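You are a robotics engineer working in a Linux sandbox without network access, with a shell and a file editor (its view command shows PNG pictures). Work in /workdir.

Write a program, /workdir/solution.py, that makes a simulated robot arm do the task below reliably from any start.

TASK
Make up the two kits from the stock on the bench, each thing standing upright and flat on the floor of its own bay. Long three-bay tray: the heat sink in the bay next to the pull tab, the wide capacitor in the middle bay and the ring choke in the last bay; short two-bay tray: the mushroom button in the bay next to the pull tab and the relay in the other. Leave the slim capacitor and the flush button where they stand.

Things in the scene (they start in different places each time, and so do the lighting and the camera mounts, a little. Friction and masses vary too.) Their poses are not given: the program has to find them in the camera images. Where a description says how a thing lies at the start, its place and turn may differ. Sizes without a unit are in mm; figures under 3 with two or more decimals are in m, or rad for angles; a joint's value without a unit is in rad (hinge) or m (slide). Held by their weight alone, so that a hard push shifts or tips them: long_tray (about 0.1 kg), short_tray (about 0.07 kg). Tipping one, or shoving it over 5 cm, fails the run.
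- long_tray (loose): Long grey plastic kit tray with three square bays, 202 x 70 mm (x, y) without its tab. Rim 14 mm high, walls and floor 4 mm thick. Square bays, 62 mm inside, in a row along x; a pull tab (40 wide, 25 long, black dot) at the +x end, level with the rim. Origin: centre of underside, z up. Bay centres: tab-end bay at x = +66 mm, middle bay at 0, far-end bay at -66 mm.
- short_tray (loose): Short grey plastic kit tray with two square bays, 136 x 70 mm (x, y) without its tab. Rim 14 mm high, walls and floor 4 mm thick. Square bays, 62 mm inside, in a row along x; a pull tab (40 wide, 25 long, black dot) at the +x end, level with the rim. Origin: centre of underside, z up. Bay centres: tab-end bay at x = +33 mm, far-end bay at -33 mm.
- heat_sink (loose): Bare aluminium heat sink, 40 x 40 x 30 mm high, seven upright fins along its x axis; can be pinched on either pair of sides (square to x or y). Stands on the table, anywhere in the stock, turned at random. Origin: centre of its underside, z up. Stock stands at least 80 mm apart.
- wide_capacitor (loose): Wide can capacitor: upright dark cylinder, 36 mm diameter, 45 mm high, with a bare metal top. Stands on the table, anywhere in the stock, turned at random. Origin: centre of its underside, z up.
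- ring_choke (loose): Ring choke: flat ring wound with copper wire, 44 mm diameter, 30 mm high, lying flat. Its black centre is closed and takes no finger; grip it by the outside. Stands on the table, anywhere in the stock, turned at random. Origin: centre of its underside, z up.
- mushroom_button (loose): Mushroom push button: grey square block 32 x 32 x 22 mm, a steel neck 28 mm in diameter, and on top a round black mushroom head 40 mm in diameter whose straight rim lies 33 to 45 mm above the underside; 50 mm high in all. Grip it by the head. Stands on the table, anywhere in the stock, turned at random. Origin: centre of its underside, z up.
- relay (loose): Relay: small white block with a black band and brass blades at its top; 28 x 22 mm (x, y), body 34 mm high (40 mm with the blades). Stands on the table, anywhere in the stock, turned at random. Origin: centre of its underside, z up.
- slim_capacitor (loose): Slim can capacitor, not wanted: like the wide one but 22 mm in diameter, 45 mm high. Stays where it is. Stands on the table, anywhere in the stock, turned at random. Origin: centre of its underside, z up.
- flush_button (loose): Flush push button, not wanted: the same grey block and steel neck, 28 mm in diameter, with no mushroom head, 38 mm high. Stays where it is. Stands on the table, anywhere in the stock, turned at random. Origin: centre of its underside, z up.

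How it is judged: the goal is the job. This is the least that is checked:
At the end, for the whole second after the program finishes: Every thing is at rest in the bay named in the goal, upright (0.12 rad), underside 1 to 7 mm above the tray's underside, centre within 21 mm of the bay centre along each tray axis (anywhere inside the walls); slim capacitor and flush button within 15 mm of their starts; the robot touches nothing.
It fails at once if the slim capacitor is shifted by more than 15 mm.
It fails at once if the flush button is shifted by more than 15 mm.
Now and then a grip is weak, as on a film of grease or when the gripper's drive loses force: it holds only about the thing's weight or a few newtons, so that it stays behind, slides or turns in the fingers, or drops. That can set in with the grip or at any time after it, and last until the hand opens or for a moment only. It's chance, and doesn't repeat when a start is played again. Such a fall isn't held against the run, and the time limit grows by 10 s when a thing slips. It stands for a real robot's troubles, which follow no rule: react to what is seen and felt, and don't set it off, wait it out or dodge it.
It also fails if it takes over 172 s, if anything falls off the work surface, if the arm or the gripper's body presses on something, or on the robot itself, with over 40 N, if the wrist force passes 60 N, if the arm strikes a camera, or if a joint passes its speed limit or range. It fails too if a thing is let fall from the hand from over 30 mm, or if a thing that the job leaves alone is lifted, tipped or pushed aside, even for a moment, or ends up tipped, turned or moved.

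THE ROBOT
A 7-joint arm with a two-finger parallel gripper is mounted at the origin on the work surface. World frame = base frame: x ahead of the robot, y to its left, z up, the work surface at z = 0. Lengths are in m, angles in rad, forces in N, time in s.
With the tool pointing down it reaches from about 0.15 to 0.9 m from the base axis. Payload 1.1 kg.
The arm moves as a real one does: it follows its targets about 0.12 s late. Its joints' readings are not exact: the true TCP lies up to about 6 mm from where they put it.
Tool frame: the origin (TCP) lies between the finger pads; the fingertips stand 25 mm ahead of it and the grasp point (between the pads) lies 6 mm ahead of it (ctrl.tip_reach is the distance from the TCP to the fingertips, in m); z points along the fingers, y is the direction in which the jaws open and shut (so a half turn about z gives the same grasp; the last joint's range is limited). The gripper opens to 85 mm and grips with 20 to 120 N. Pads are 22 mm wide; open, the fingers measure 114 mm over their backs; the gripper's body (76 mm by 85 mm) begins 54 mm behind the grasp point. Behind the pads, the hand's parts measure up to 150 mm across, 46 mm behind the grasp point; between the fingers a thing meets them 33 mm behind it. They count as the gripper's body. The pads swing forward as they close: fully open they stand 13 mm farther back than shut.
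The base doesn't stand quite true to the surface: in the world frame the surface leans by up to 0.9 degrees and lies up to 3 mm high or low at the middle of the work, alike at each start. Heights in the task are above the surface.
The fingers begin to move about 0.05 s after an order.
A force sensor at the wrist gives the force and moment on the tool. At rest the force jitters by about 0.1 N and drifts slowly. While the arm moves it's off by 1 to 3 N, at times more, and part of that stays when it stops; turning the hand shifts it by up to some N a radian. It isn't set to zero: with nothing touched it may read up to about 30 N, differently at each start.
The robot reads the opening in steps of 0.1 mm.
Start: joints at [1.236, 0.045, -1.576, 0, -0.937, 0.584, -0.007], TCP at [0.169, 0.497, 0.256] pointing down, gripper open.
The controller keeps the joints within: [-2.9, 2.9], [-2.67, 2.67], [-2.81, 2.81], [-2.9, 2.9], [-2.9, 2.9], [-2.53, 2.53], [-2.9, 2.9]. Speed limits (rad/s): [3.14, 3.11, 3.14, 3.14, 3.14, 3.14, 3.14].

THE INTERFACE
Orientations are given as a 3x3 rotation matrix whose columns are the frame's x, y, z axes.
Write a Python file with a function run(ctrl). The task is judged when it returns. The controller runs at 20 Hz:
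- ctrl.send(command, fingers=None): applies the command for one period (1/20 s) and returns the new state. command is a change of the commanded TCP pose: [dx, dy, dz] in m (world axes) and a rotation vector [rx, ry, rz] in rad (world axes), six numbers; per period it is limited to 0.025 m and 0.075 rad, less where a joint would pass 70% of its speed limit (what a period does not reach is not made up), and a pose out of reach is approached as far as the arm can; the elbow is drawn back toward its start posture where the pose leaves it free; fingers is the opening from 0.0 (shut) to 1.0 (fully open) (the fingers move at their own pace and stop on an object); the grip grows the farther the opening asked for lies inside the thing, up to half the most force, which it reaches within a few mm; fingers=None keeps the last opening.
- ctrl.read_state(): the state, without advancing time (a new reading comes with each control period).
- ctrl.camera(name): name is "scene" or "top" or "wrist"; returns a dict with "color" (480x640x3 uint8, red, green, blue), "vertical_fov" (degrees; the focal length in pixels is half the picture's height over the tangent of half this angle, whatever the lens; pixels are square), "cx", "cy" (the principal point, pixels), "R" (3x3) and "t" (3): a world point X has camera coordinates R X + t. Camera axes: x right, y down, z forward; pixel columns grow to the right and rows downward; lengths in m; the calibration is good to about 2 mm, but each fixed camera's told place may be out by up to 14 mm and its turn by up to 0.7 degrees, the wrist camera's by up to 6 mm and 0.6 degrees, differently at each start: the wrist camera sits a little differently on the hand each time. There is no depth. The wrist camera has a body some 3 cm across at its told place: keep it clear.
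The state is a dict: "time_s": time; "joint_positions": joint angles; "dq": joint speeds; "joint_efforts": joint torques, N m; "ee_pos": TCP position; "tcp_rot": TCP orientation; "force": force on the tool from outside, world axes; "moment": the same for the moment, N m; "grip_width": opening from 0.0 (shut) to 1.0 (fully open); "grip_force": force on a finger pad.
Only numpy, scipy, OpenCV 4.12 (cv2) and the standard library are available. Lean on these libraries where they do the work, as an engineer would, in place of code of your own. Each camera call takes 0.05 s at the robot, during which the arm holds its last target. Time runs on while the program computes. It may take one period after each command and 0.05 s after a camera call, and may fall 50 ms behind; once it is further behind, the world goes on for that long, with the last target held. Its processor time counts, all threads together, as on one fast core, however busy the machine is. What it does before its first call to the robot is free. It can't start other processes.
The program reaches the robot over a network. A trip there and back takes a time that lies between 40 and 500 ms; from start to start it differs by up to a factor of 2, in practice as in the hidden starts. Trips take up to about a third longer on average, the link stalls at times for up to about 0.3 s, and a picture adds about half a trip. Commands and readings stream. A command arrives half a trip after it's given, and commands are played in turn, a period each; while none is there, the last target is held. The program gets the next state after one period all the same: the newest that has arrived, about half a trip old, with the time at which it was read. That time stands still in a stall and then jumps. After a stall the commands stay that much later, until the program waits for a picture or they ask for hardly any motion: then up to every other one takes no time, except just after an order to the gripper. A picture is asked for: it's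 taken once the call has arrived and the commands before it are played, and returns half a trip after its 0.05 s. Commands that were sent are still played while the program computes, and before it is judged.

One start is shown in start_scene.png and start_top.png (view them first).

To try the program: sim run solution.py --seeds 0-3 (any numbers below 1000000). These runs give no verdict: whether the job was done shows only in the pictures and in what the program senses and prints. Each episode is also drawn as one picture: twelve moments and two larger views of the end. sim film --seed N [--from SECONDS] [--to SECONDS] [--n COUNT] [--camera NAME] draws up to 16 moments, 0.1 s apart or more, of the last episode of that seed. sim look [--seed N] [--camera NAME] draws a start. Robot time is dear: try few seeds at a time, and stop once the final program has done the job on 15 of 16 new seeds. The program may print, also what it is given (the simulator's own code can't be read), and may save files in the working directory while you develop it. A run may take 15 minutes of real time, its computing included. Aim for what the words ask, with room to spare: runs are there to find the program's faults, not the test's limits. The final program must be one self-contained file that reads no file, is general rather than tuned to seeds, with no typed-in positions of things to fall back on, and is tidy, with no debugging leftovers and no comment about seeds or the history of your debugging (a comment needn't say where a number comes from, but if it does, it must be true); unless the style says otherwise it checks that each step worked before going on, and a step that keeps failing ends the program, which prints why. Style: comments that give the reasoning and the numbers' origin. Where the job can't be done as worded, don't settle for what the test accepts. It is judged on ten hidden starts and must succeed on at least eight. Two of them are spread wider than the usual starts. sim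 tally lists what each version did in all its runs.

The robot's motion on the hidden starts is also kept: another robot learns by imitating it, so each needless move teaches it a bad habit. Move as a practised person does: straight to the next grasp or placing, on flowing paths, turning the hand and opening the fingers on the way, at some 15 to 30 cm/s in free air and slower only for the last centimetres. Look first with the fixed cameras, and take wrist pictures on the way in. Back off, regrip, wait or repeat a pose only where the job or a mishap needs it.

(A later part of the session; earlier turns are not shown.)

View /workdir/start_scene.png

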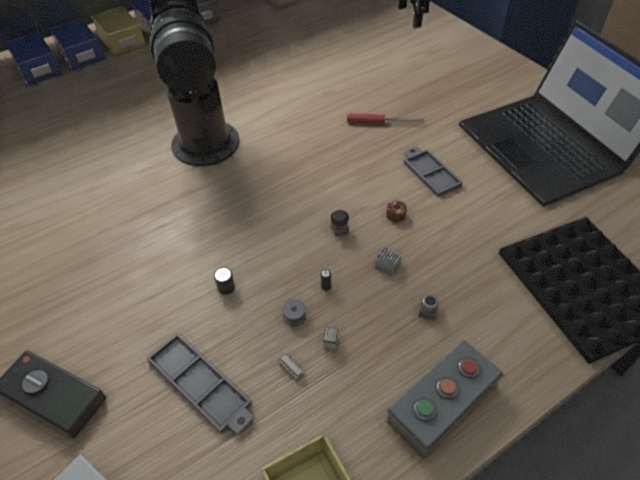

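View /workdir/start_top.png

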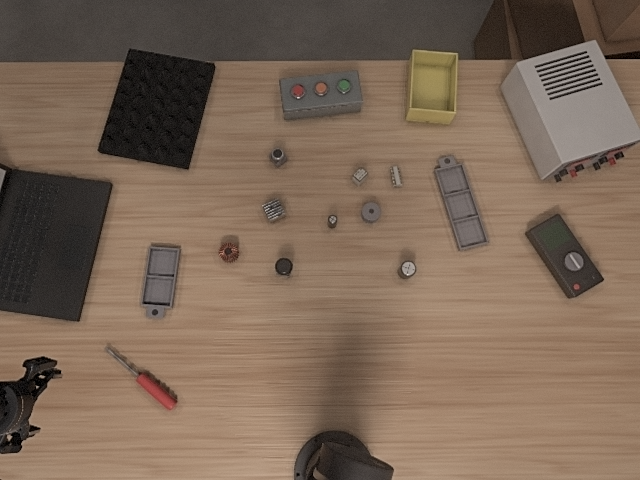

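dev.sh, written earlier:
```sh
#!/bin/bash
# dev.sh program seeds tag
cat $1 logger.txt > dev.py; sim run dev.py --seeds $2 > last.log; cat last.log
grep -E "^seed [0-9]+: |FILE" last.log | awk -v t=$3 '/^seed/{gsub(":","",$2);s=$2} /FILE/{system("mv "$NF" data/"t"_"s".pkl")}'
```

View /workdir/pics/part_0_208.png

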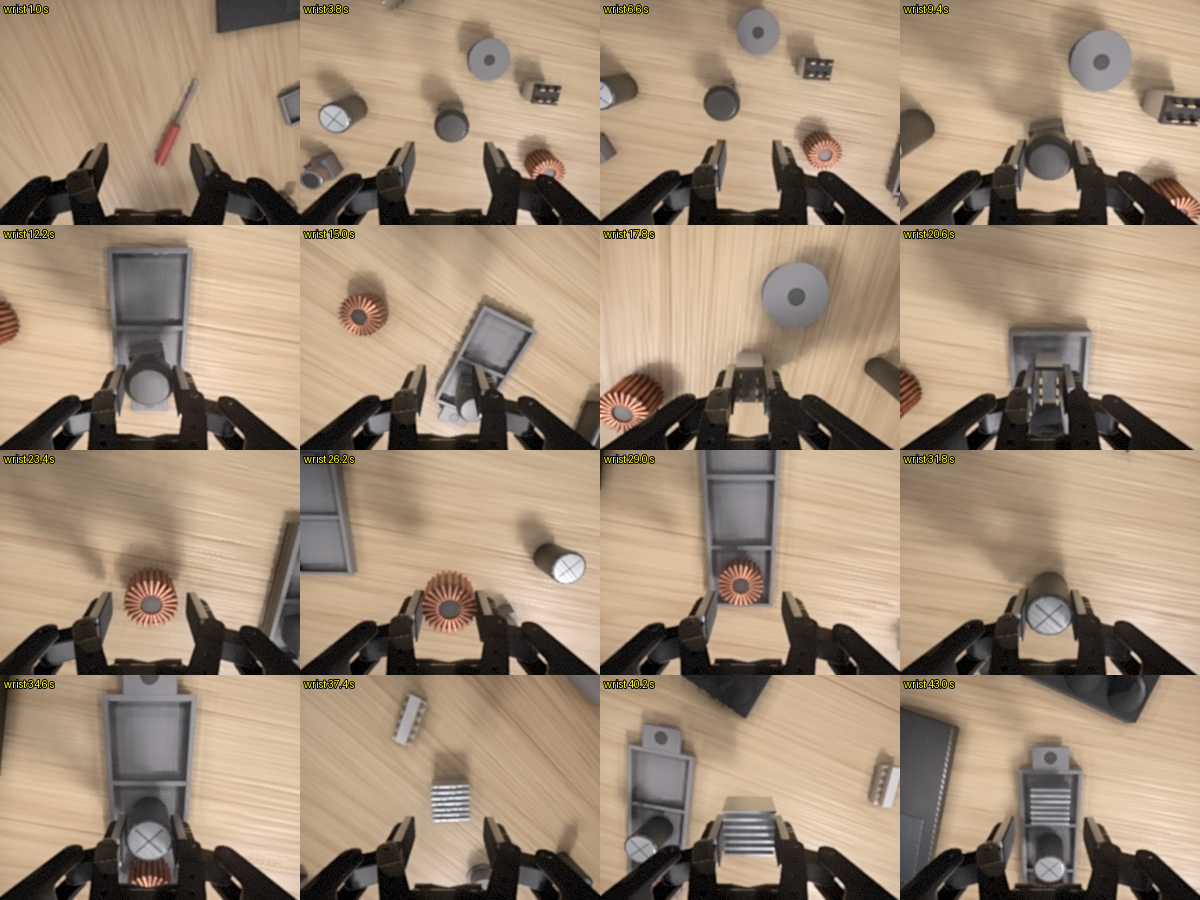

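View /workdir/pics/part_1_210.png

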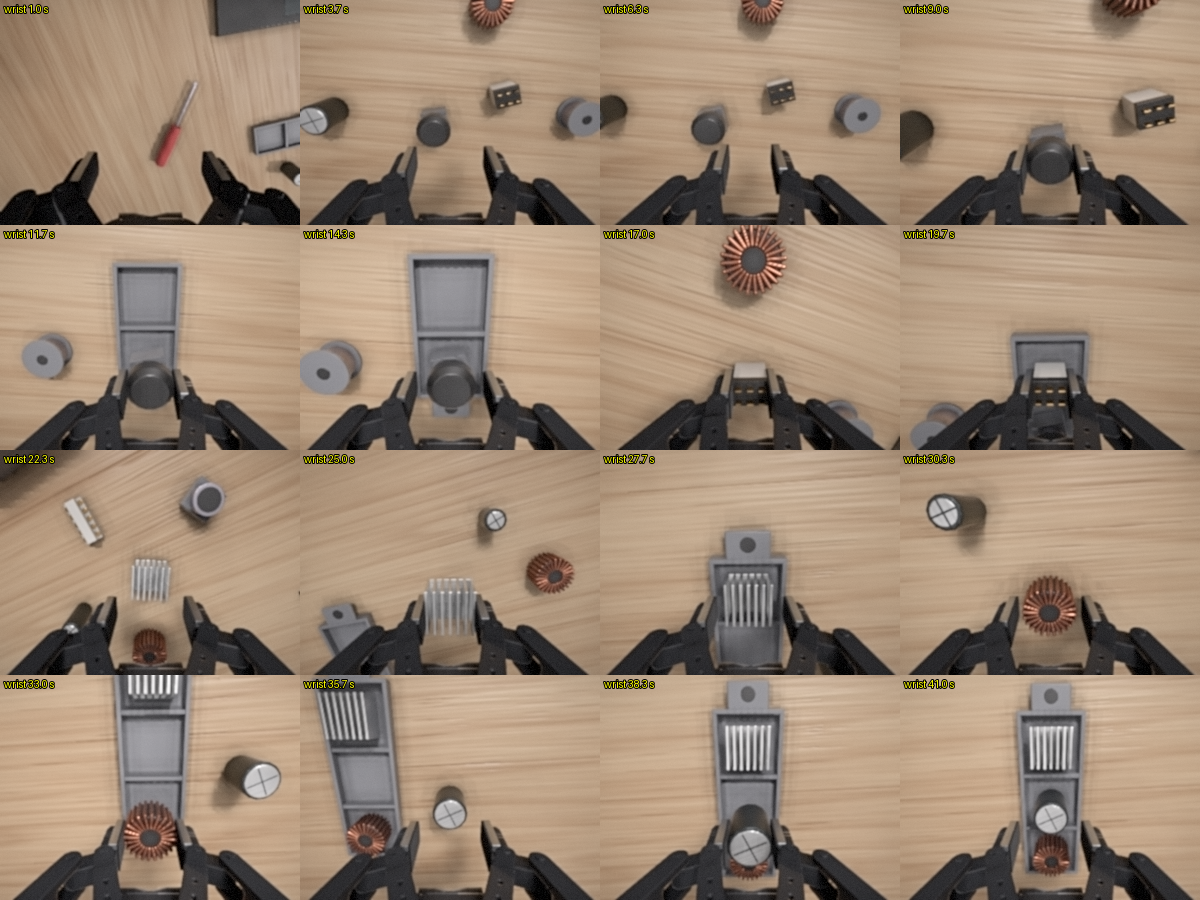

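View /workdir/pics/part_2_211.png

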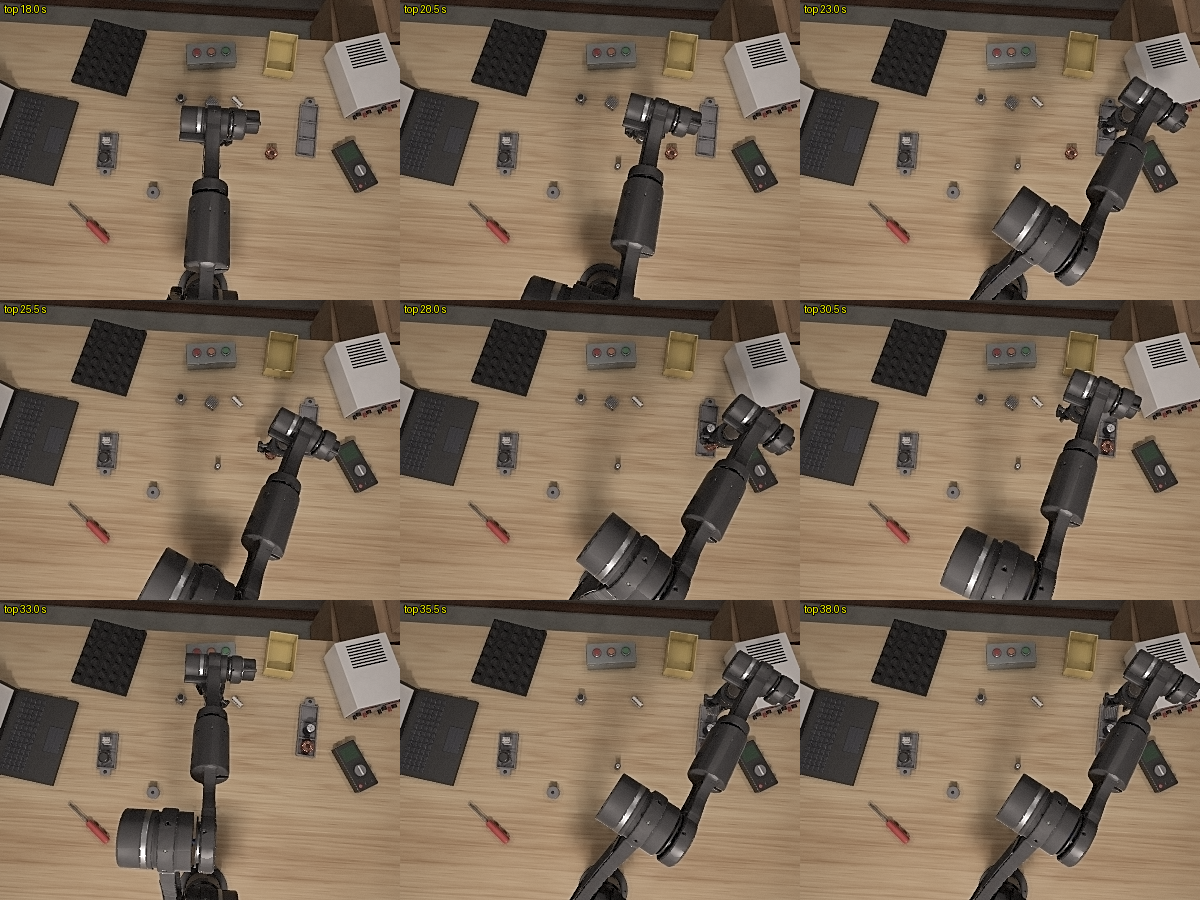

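```bash
cd /workdir && sim film --seed 208 --n 12 --camera wrist --from 4.5 --to 6.7; sim film --seed 210 --n 12 --camera wrist --from 4.2 --to 6.4; python3 -c "
import cv2,numpy as np
cv2.imwrite('m.png',np.vstack([cv2.imread('pics/part_3_208.png'),cv2.imread('pics/part_4_210.png')]))"
```

View /workdir/m.png

```text
picture: /workdir/pics/part_3_208.png
picture: /workdir/pics/part_4_210.png
```

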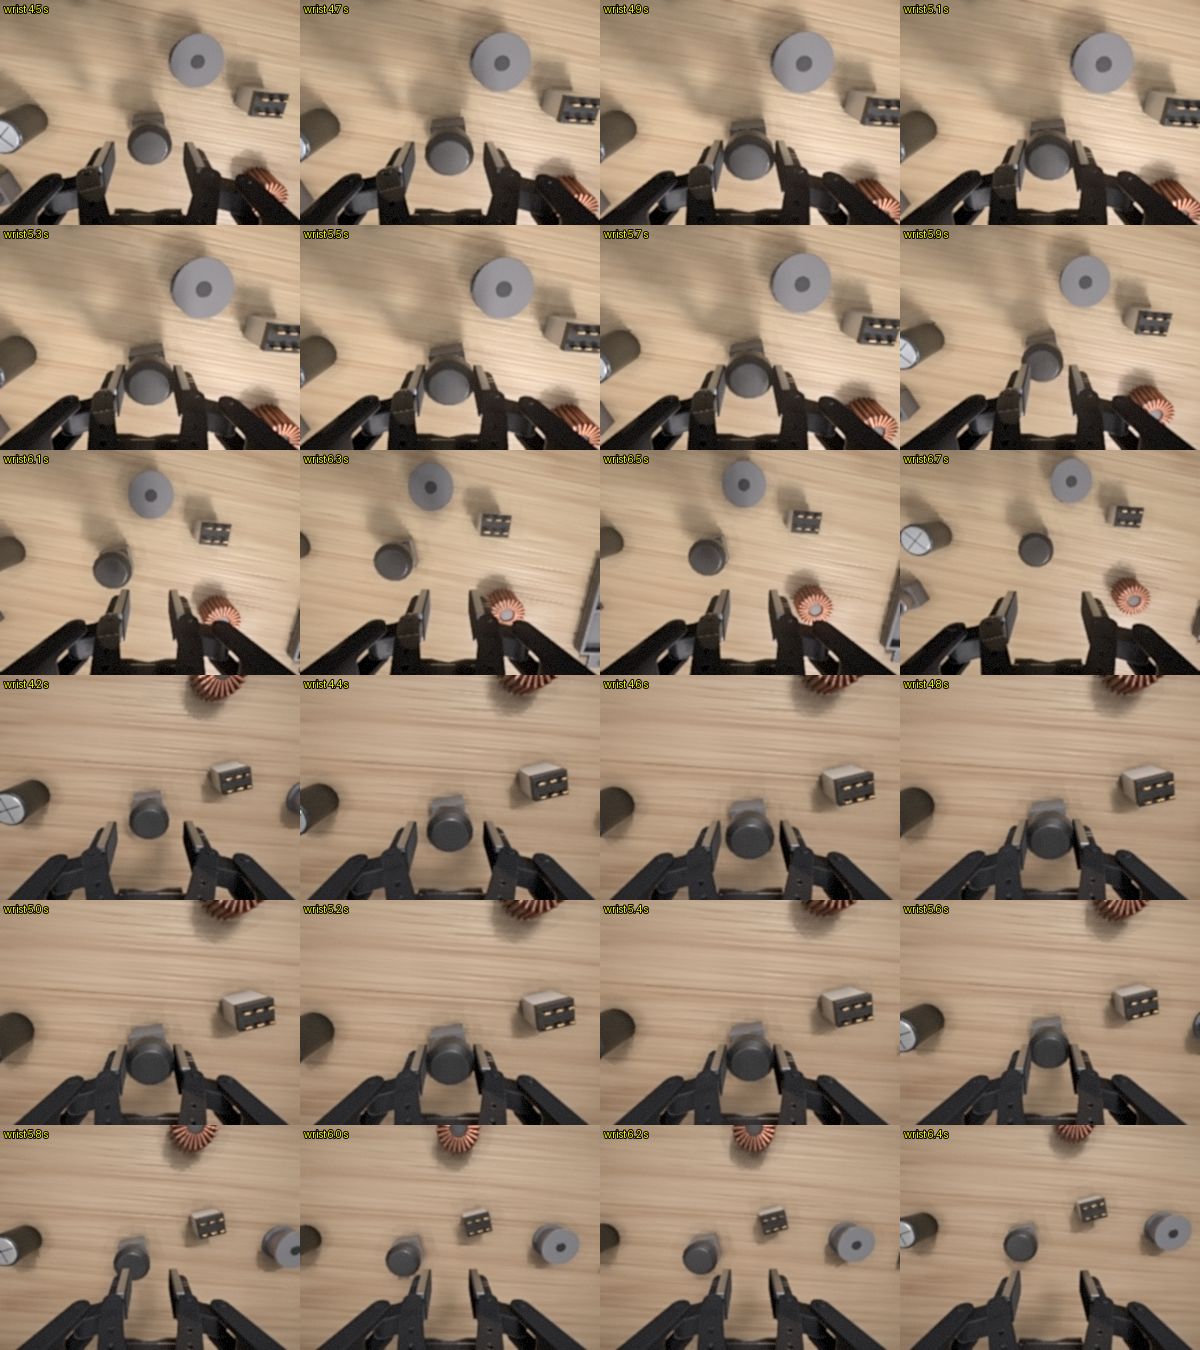

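```bash
cd /workdir && sim run solution.py --seeds 212-215 | grep -v drawn; python3 ends.py 212 213 214 215
```

View /workdir/ends.png

```text
seed 212: ran (44.93 s, 0.14 s of it while the program computed)
  peaks (forces smoothed over 0.04 s; joint_speed as a share of its limit): {'wrist_N': 25.0, 'joint_speed': 0.39}
  printed:
    mushroom button: it may have moved in the fingers
    ring choke: it may have moved in the fingers
    Both kits are made up.
seed 213: ran (71.13 s, 0.3 s of it while the program computed)
  peaks (forces smoothed over 0.04 s; joint_speed as a share of its limit): {'wrist_N': 30.82, 'joint_speed': 0.62}
  printed:
    heat sink: it may have moved in the fingers
    heat sink: it has fallen over, turning it up
    heat sink: it has fallen over, turning it up
    relay: the grip is weak (25 N), gripping afresh
    Both kits are made up.
seed 214: ran (43.87 s, 0.12 s of it while the program computed)
  peaks (forces smoothed over 0.04 s; joint_speed as a share of its limit): {'wrist_N': 26.68, 'joint_speed': 0.29}
  printed:
    Both kits are made up.
seed 215: ran (41.61 s, 0.15 s of it while the program computed)
  peaks (forces smoothed over 0.04 s; joint_speed as a share of its limit): {'wrist_N': 25.51, 'joint_speed': 0.34}
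  printed:
    heat sink: the grip is weak (27 N), gripping afresh
    Both kits are made up.
4 run
```

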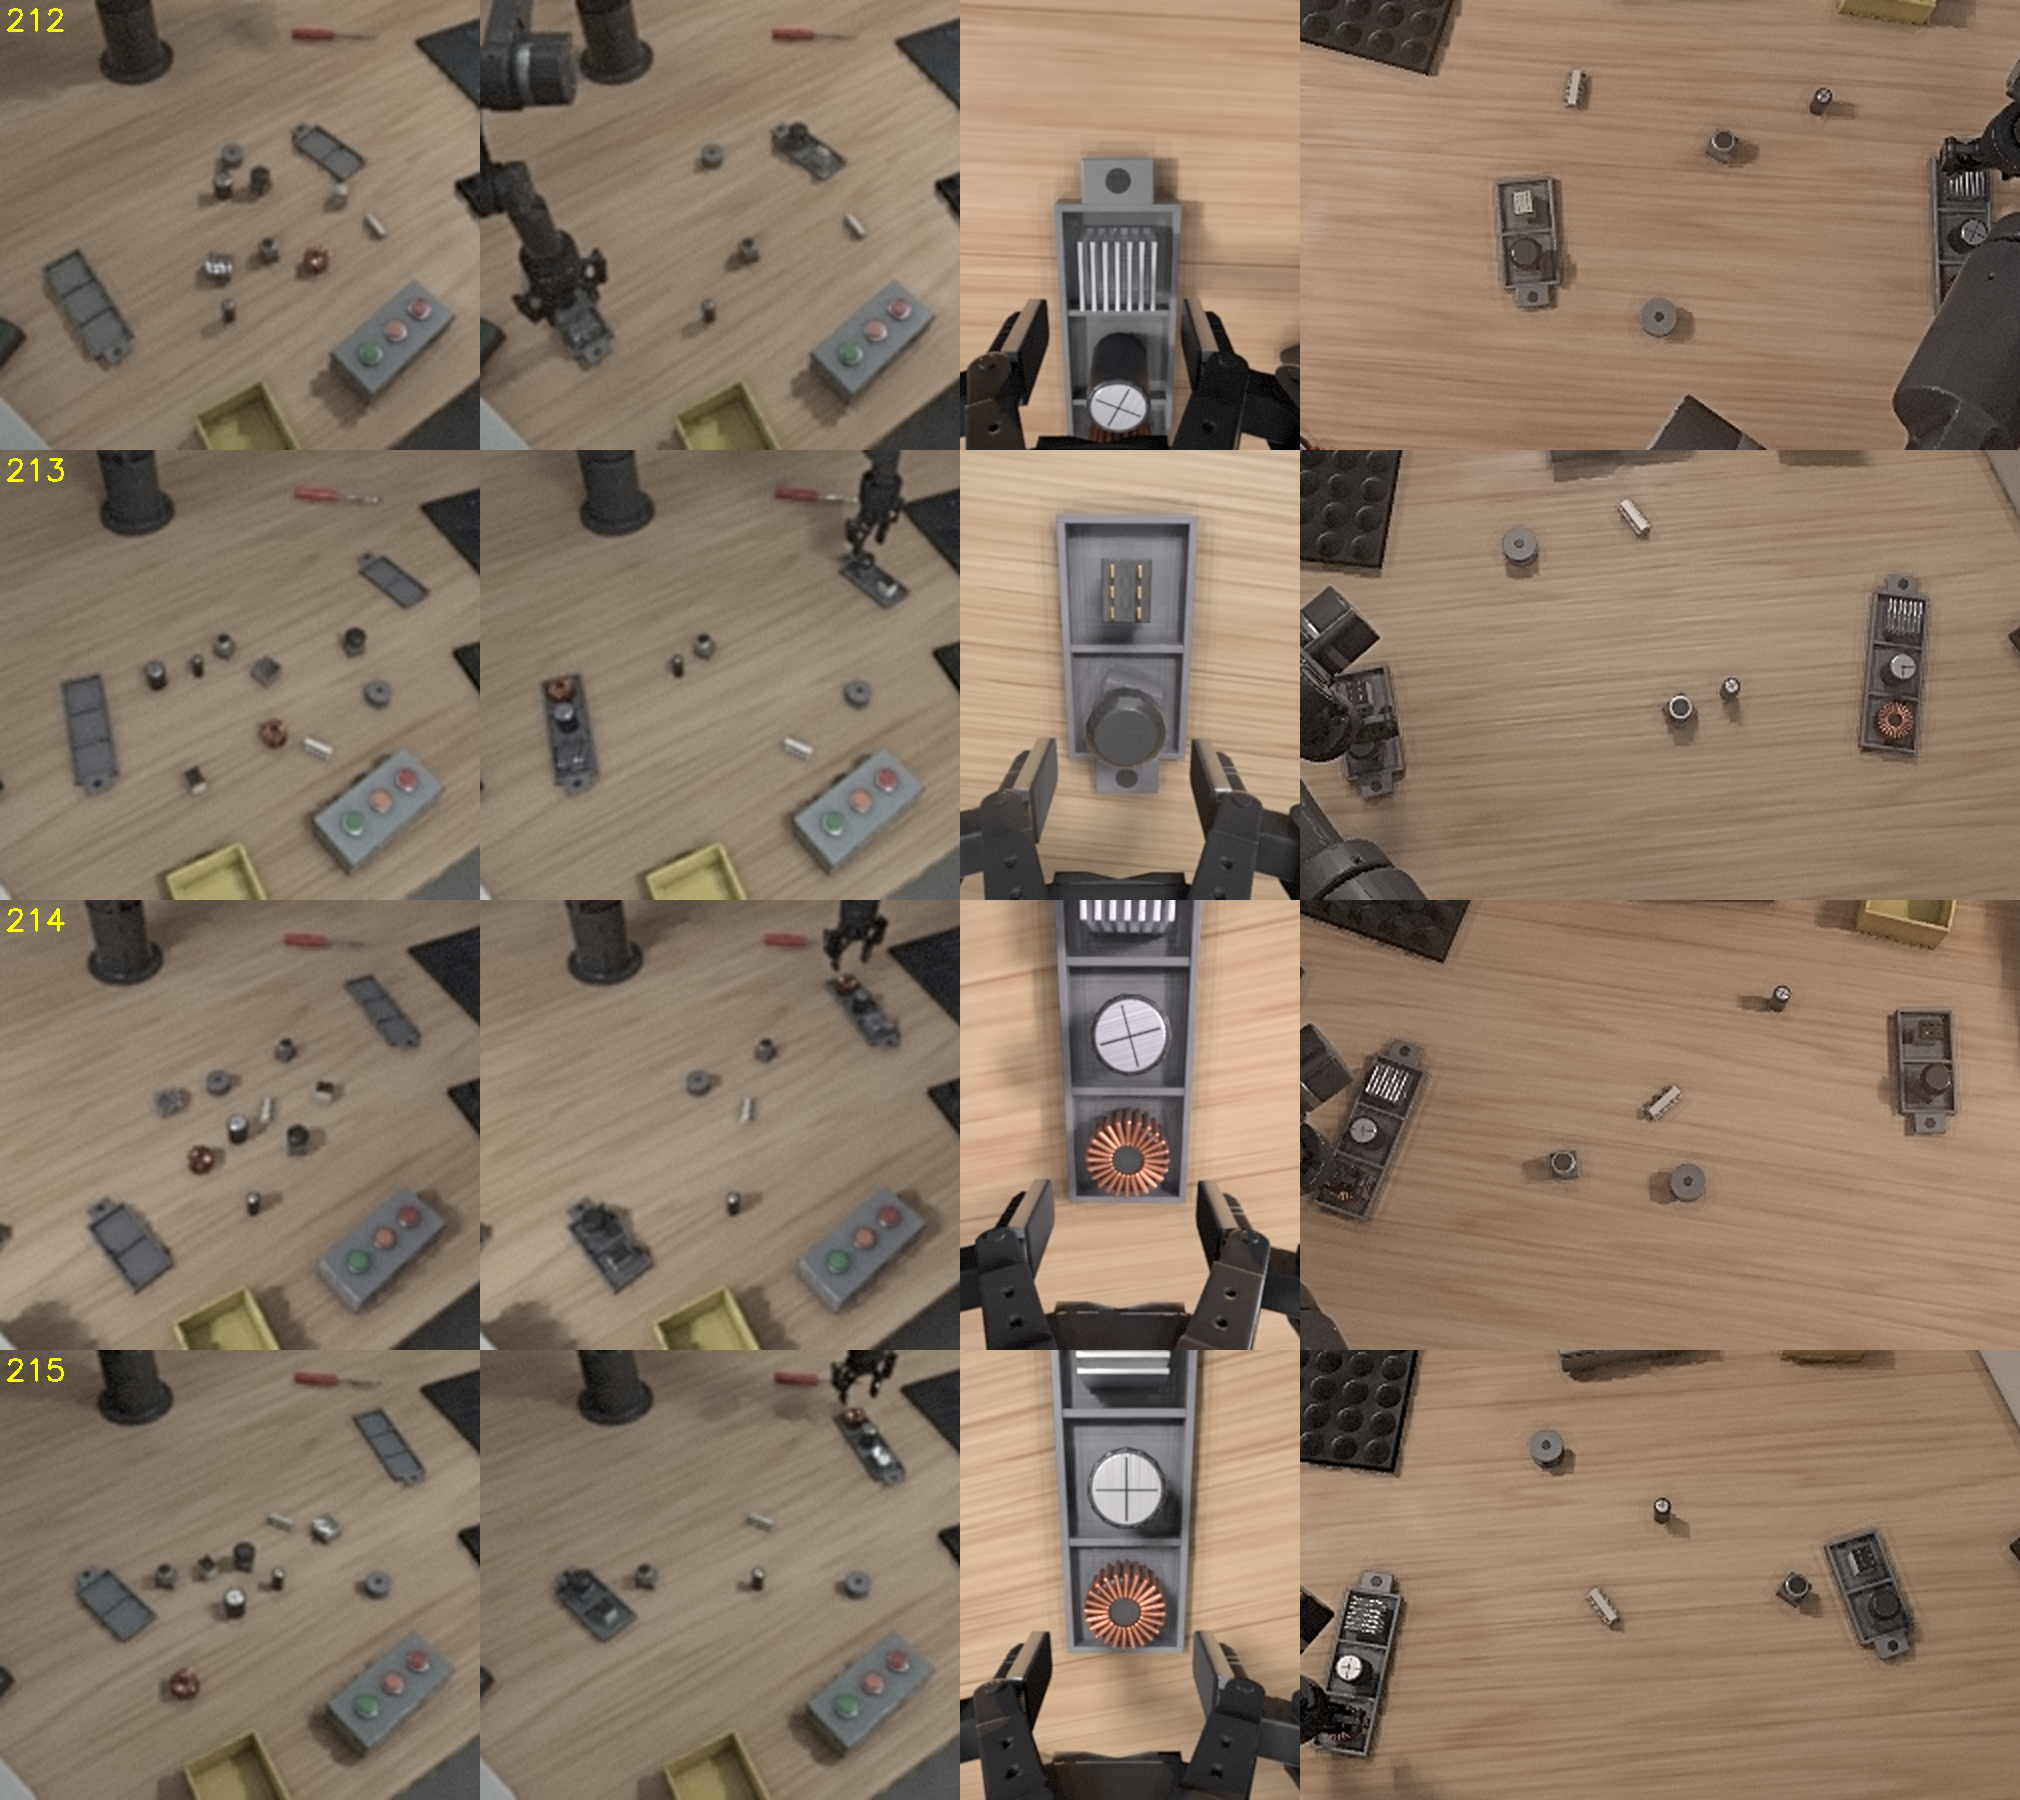

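```bash
cd /workdir && sim film --seed 213 --n 16 --camera wrist --from 5 --to 42; sim film --seed 212 --n 8 --camera wrist --from 22 --to 38; python3 -c "
import cv2,numpy as np
cv2.imwrite('m.png',np.vstack([cv2.imread('pics/part_5_213.png'),cv2.imread('pics/part_6_212.png')]))"
```

View /workdir/m.png

```text
picture: /workdir/pics/part_5_213.png
picture: /workdir/pics/part_6_212.png
```

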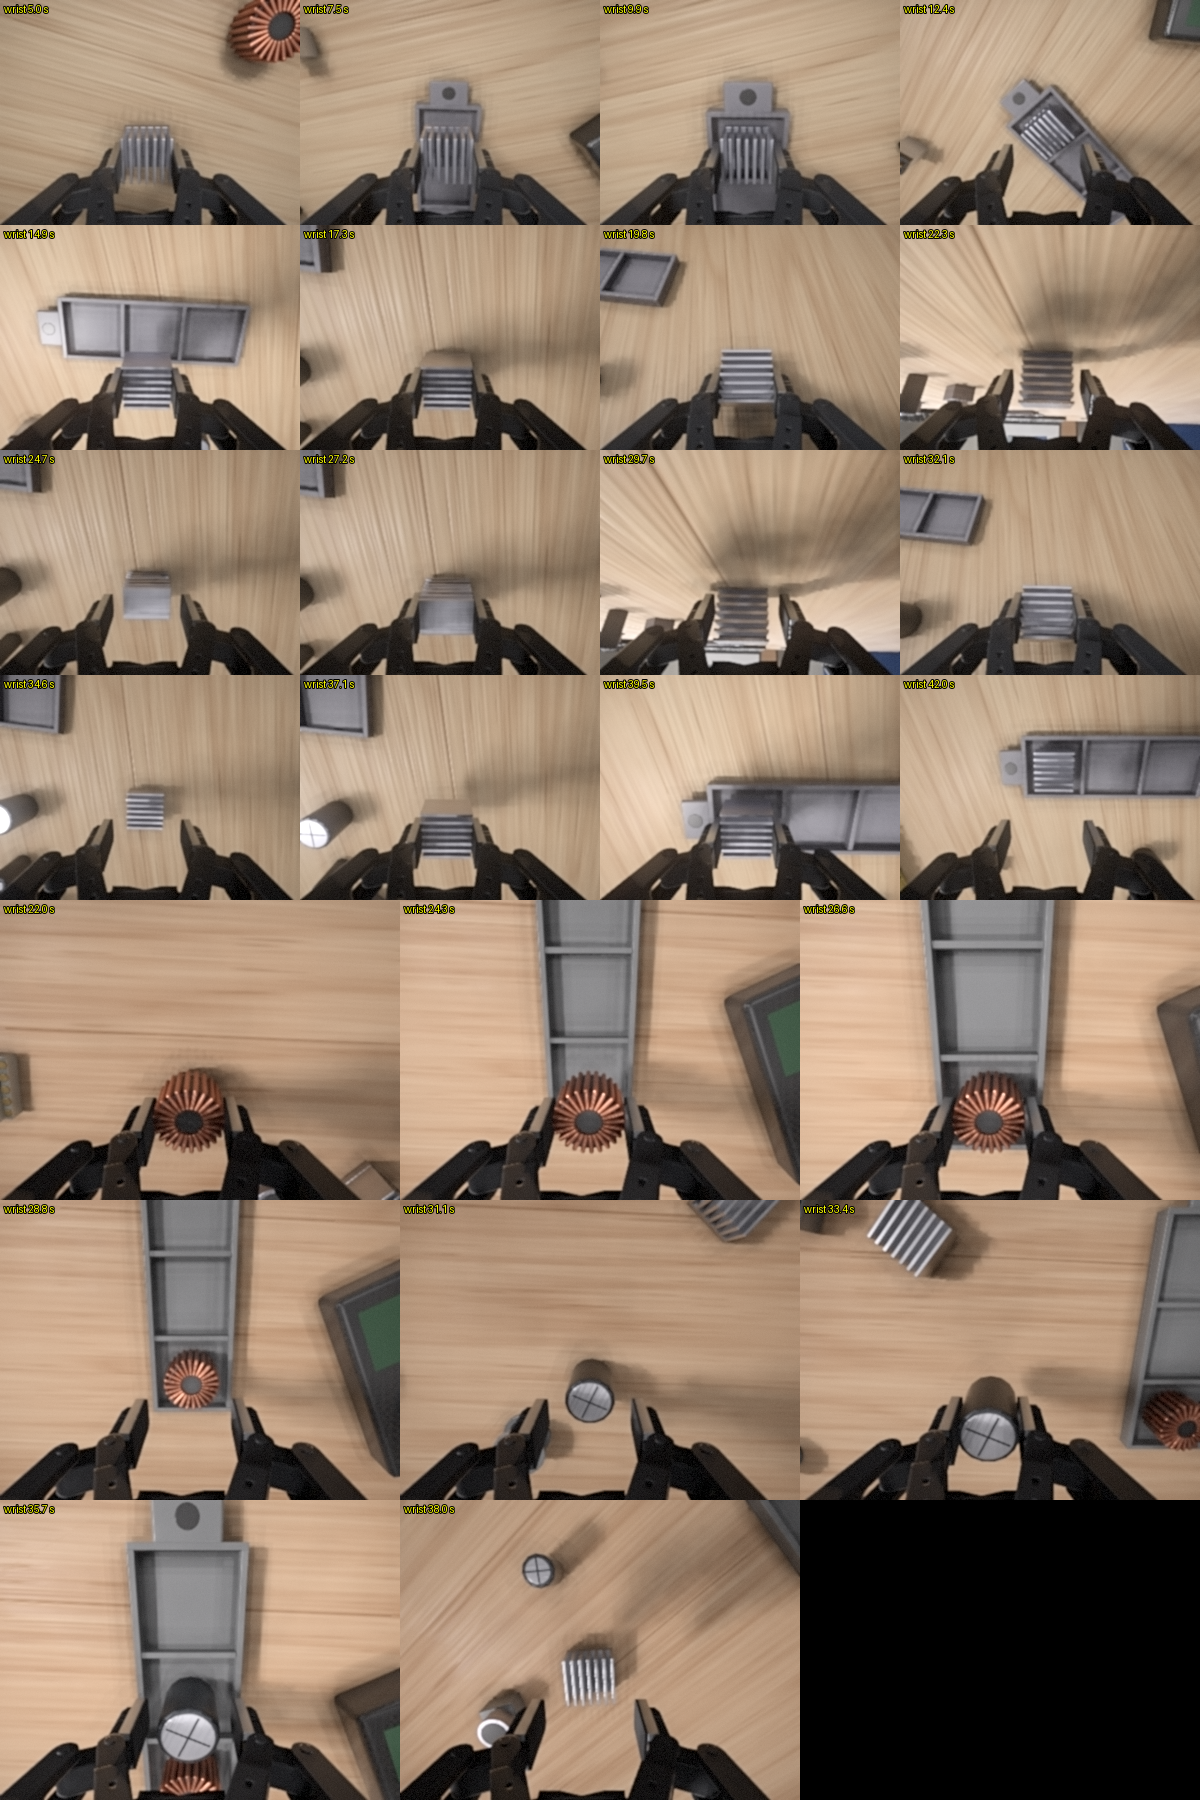

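```bash
cd /workdir && cp solution.py v_c.py && python3 - <<'E'
from sub import sub
sub('src/b_things.py',("        Kind((0.030, 0.040), 0.040, 0.040, np.pi, grip=0.016, foot=0.015, handicap=-0.04),","        LYING_SINK,"),
('''# The ways a fallen''','''LYING_SINK = Kind((0.030, 0.040), 0.040, 0.040, np.pi, grip=0.016, foot=0.015, marked=False, handicap=-0.04)

# The ways a fallen'''))
sub('src/f_task.py',('''                axes = turn(match.yaw)[:, :2] * kind.outline[:, :2].max(axis=0) * 0.7
                face = view.patch(match.centre, *axes.T) * (-1 if kind is BLACK_RELAY else 1)  # bright blades
                marked = is_streaked(view, match.centre) if kind.outline is CORE else is_marked(face)
''','''                marked = shows_marks(view, kind, match)
'''),('''def top_end(''','''def shows_marks(view, kind, match):
    """Whether the face inside a fitted outline has the fine lines of a thing's top."""
    if kind.outline is CORE:
        return is_streaked(view, match.centre)
    axes = turn(match.yaw)[:, :2] * kind.outline[:, :2].max(axis=0) * 0.7
    face = view.patch(match.centre, *axes.T)
    if kind is LYING_SINK:  # Its fins may show along its axis, so only lines across that count.
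        face = face.mean(axis=1, keepdims=True)
    return is_marked(-face if kind is BLACK_RELAY else face)  # Blades show bright on black.


def top_end('''))
E
python3 build.py; python3 t21.py | grep sink | cut -c1-120; python3 t20.py | head -4
cat > force.txt <<'E'

_place=Job.place
def place(self,thing,gripped,yaw):
    _place(self,thing,gripped,yaw);thing.disturbed=True;return False
Job.place=place
E
cat dbg.py force.txt > exp6.py; ./dev.sh exp6.py 213 e7 | grep -v -E " grip | tray |shift"
```

```text
e3_3 30.89 0.05 0.92    54.4 find heat sink [ 0.1 -2.9] [0.67, 0.72, 0.19] 1.83 0.0
e4_6 270.05 0.01 0.01    106.3 find heat sink [-10.    2.1] [0.33, 0.72, 0.44] 2.24 0.0
e4_6 280.04 0.01 0.04    106.3 find heat sink [-0.  -0.5] [0.34, 0.72, 0.46] 2.24 0.0
e4_6 310.49 0.53 0.48    106.3 find heat sink [ 1.2 -3.4] [0.84, 0.42, 0.37] 0.65 0.0
2 bench0.88 0.95 0.82    43.3 find heat sink [4.5 0.3] [0.91, 0.43, 0.41] 2.18 0.0
2 tray0.34 0.29 0.34    43.3 find heat sink [0.6 0.5] [0.83, 0.53, 0.36] 3.0 0.004
3 bench0.79 0.01 0.78    36.3 find heat sink [3.7 2.2] [0.85, 0.64, 0.31] 2.89 0.0
3 tray1.01 1.02 0.99    36.3 find heat sink [  2.8 -11.5] [0.83, 0.49, 0.28] 0.19 0.004
5 bench0.50 0.46 0.50    40.9 find heat sink [7.7 3.8] [0.87, 0.42, 0.4] 0.43 0.0
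6 bench0.60 0.66 0.59    40.2 find heat sink [ 6.1 -4.2] [0.94, 0.44, 0.42] 1.6 0.0
7 bench0.74 0.79 0.74    36.5 find heat sink [2.4 1.6] [0.88, 0.44, 0.39] 1.53 0.0
7 tray0.90 0.82 0.90    36.5 find heat sink [0.4 0.1] [0.85, 0.5, 0.3] 1.75 0.004
   54.4 find heat sink [ 0.1 -2.9] [0.67, 0.72, 0.19] 1.83 0.0
   106.3 find relay [-2.3  1.8] [0.4, 0.19, 0.73, 0.52] 1.54 0.0
   106.3 find relay [-26.8  48.3] [0.3, 0.08, 0.75, 0.56] 1.53 0.0
   106.3 find heat sink [-10.    2.1] [0.33, 0.72, 0.44] 2.24 0.0
seed 213: stopped at 22.00 s: the force at the wrist passed 60 N (22.0 s, 0.31 s of it while the program computed)
  peaks (forces smoothed over 0.04 s; joint_speed as a share of its limit): {'wrist_N': 60.07, 'joint_speed': 0.36}
  printed:
       3.7 find heat sink [ 10.1 -13.9] [0.76] 0.27 0.0
       9.8 find heat sink [ 7.5 -1.3] [0.63, 0.46, 0.19] 2.9 0.004
       15.7 find heat sink [6.  5.8] [0.58, 0.39, 0.14] 2.91 0.004
       20.3 find heat sink [-15.6   4.6] [0.65, 0.3, 0.06] 0.56 0.004
    FILE data/run_1799225051727715.pkl
seed 213 drawn, picture: /workdir/pics/film_63_213.png
1 run
```

```bash
cd /workdir && cat last.log; cat > t25.py <<'E'
from t18 import *
import sys
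ims=[]
n='e7_213';j,V=load(n)
for v in at(n,[9.8,15.7,20.3]):
    th=test(j,v,'heat sink',v.tcp[:2],.026);q=th.kind
    p=v.project(np.c_[placed(q.outline,th.yaw)[0],q.outline[:,5]]+th.face);c=p.mean(0)
    for img in (v.rgb[...,::-1].copy(),cv2.cvtColor((v.maps[...,0]*170+60).clip(0,255).astype('u1'),8)):
        im=cv2.resize(cv2.getRectSubPix(img,(200,200),tuple(c)),None,fx=3,fy=3,interpolation=cv2.INTER_CUBIC)
        for a in (p-c)*3+300: cv2.circle(im,tuple(a.astype(int)),2,(0,255,0),-1)
        ims.append(im)
grid(ims[::2]+ims[1::2],3,'m2.png')
E
python3 t25.py; python3 trace.py e7_213 20 22
```

View /workdir/m2.png

```text
seed 213: stopped at 22.00 s: the force at the wrist passed 60 N (22.0 s, 0.31 s of it while the program computed)
  peaks (forces smoothed over 0.04 s; joint_speed as a share of its limit): {'wrist_N': 60.07, 'joint_speed': 0.36}
  printed:
       3.7 find heat sink [ 10.1 -13.9] [0.76] 0.27 0.0
       5.2 grip 38.5 65.1
       shift 0 0.72 F 62.4
       7.5 tray [-6.1  3.8  0. ] -0.021 0.66
       8.7 released shift 0 0.57 dz -0.3
       9.8 find heat sink [ 7.5 -1.3] [0.63, 0.46, 0.19] 2.9 0.004
       11.1 grip 38.4 64.8
       shift 0 0.68 F 62.8
       12.1 tray [ 0.1 -0.1  0. ] 0.0 0.68
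       14.6 released shift 0 0.60 dz -2.0
       15.7 find heat sink [6.  5.8] [0.58, 0.39, 0.14] 2.91 0.004
       17.0 grip 38.5 62.4
       shift 0 0.78 F 60.2
       17.9 tray [-1.   0.4  0. ] 0.005 0.67
       19.3 released shift 0 0.45 dz 5.5
       20.3 find heat sink [-15.6   4.6] [0.65, 0.3, 0.06] 0.56 0.004
    FILE data/run_1799225051727715.pkl
seed 213 drawn, picture: /workdir/pics/film_63_213.png
1 run
   20.3 find heat sink [ 6.2 -1. ] [0.63, 0.46, 0.21] 2.9 0.004
   20.3 find heat sink [ 3.6 -0.4] [0.59, 0.39, 0.15] 2.95 0.004
   20.3 find heat sink [-18.2   7.5] [0.65, 0.3, 0.07] 1.92 0.004
20.28 [ 544.  -314.6   86. ] [ 544.9 -314.9   88.5] [ 6.4  1.6 -3.7] w 56.0 F 0.0 
20.41 [ 543.9 -314.6   86. ] [ 544.9 -314.9   88.5] [ 6.5  1.6 -3.8] w 56.0 F 0.0 56.0
20.46 [ 543.7 -314.5   86. ] [ 544.9 -314.9   88.5] [ 6.5  1.7 -3.9] w 56.0 F 0.0 56.0
20.51 [ 543.4 -314.4   86. ] [ 544.9 -314.9   88.5] [ 6.5  1.7 -3.8] w 56.0 F 0.0 56.0
20.56 [ 542.9 -314.3   86. ] [ 544.9 -314.9   88.5] [ 6.6  1.6 -3.7] w 56.0 F 0.0 56.0
20.61 [ 542.2 -314.1   86. ] [ 544.9 -314.9   88.5] [ 6.5  1.6 -3.6] w 56.0 F 0.0 56.0
20.66 [ 541.5 -313.9   86. ] [ 545.  -314.9   88.5] [ 6.5  1.7 -3.6] w 56.0 F 0.0 56.0
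20.71 [ 540.6 -313.6   86. ] [ 544.9 -314.8   88.5] [ 6.7  1.8 -3.8] w 56.0 F 0.0 56.0
20.76 [ 539.5 -313.3   86. ] [ 544.9 -314.7   88.5] [ 6.4  1.7 -3.5] w 56.0 F 0.0 56.0
20.81 [ 538.4 -313.    86. ] [ 544.6 -314.6   88.3] [ 6.8  1.8 -3.2] w 56.0 F 0.0 56.0
20.86 [ 537.2 -312.6   86. ] [ 544.  -314.3   87.7] [ 6.7  1.5 -3.4] w 56.0 F 0.0 56.0
20.91 [ 536.  -312.3   86. ] [ 542.8 -313.8   86.8] [ 6.4  2.  -3.7] w 56.0 F 0.0 56.0
20.96 [ 534.7 -311.9   86. ] [ 541.5 -313.3   85.9] [ 6.4  2.  -4.2] w 56.0 F 0.0 56.0
21.01 [ 533.5 -311.5   86. ] [ 540.1 -312.7   85.5] [ 7.   1.2 -3.9] w 56.0 F 0.0 56.0
21.06 [ 532.4 -311.2   85.1] [ 538.7 -312.3   85.4] [ 6.7  1.8 -4.3] w 56.0 F 0.0 56.0
21.11 [ 531.4 -310.9   83.1] [ 537.5 -311.9   85.4] [ 7.6  1.4 -4. ] w 56.0 F 0.0 56.0
21.16 [ 530.6 -310.7   80. ] [ 536.4 -311.6   85.4] [ 7.3  1.3 -3.1] w 56.0 F 0.0 56.0
21.21 [ 529.9 -310.5   75.9] [ 535.2 -311.3   85.5] [ 7.3  0.9 -3.5] w 56.0 F 0.0 56.0
21.26 [ 529.3 -310.3   70.6] [ 534.1 -310.9   85.3] [ 6.8  1.  -4. ] w 56.0 F 0.0 
21.31 [ 528.8 -310.2   63.5] [ 533.  -310.7   84.7] [ 6.1  1.4 -3.5] w 56.0 F 0.0 
21.36 [ 528.6 -310.1   56.8] [ 531.9 -310.3   83.3] [ 7.2  0.6 -3.2] w 56.0 F 0.0 
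21.41 [ 528.4 -310.    51.5] [ 530.5 -309.8   81.2] [ 6.9  0.8 -3.3] w 56.0 F 0.0 
21.46 [ 528.4 -310.    47.8] [ 529.6 -309.5   78.9] [ 6.7  1.3 -2.9] w 56.0 F 0.0 
21.51 [ 528.4 -310.    44.8] [ 529.5 -309.6   75.4] [ 6.8  0.8 -3. ] w 56.0 F 0.0 
21.56 [ 528.3 -310.    41.8] [ 529.3 -309.6   70.1] [ 7.2  0.6 -3.2] w 56.0 F 0.0 
21.61 [ 528.3 -310.    38.8] [ 528.8 -309.5   63.9] [ 7.3  0.8 -3.6] w 56.0 F 0.0 
21.66 [ 528.3 -310.    36.7] [ 528.4 -309.3   57.9] [ 6.8  0.2 -3.6] w 56.0 F 0.0 
21.71 [ 528.3 -310.    35.9] [ 528.1 -309.2   52.6] [ 6.8  0.9 -4.6] w 56.0 F 0.0 
21.76 [ 528.3 -310.    35.9] [ 528.4 -309.1   48.6] [ 7.2  6.3 15.4] w 56.0 F 10.4 32.0
21.81 [ 528.3 -310.    35.9] [ 531.7 -310.    47.1] [10.9  2.3 12.2] w 56.0 F 7.5 32.0
21.86 [ 528.3 -310.    35.9] [ 532.1 -310.5   45.2] [ 4.3  0.4 20.5] w 56.0 F 8.7 32.0
21.91 [ 528.3 -310.    35.9] [ 532.3 -310.7   44.3] [ 3.7  2.1 34.6] w 56.0 F 14.5 32.0
```

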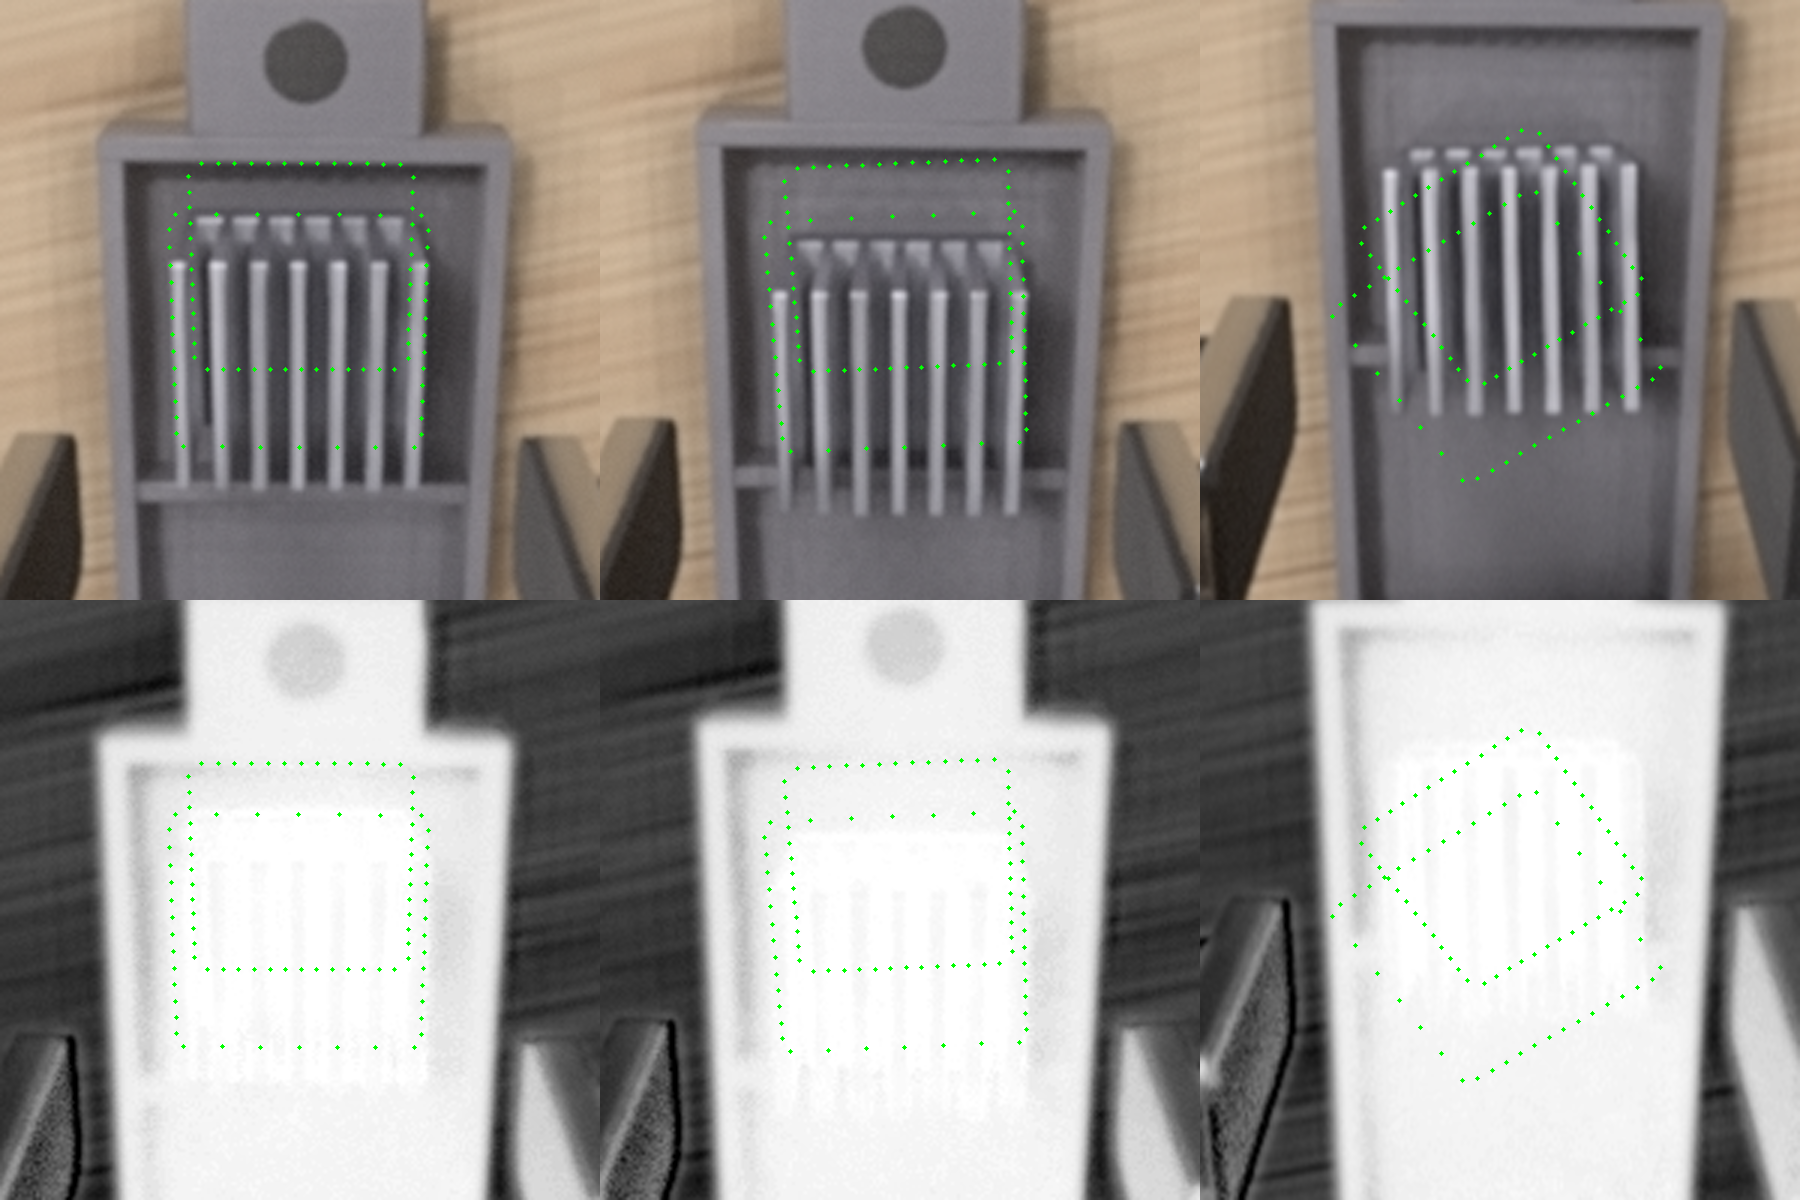

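```bash
cd /workdir && python3 t19.py | tail -7; python3 - <<'E'
from sub import sub
sub('src/a_head.py',('''ANY, GREY, COPPER, DARK = range(4)
CUE_WEIGHTS = np.float32([(0, 0, 0), (1, 0, 0), (0, 3, 0), (0, 0, -0.6)])  # on a View's three maps
''','''''')) if 'CUE_WEIGHTS' in open('src/a_head.py').read() else None
E
grep -n "CUE_WEIGHTS =" src/*.py
```

```text
heat sink 23 err [0.  0.3 0.3 0.6 1.1] med 0.3 hover scores [0.66 0.66 0.68 0.68] all [0.58 0.66 0.66]
wide capacitor 21 err [1.9 1.9] med 1.9 hover scores [0.77 0.78 0.83 0.84] all [0.75 0.77 0.78]
ring choke 26 err [0.6 0.6 0.7 1.  1.2] med 0.4 hover scores [0.84 0.86 0.86 0.87] all [0.84 0.86 0.86]
mushroom button 20 err [0.3 0.3 1.  1. ] med 0.6 hover scores [0.79 0.81 0.87 0.87] all [0.73 0.79 0.81]
relay 26 err [0.6 0.8 0.8 1.5 2. ] med 0.6 hover scores [0.68 0.71 0.73 0.74] all [0.68 0.71 0.71]
[('relay', 'a_6', -0.13), ('heat sink', 'b_12', -0.11), ('relay', 'e4_6', -0.13)]
src/b_things.py:9:CUE_WEIGHTS = np.float32([(0, 0, 0), (1, 0, 0), (0, 3, 0), (0, 0, -0.6)])  # on a View's three maps
```

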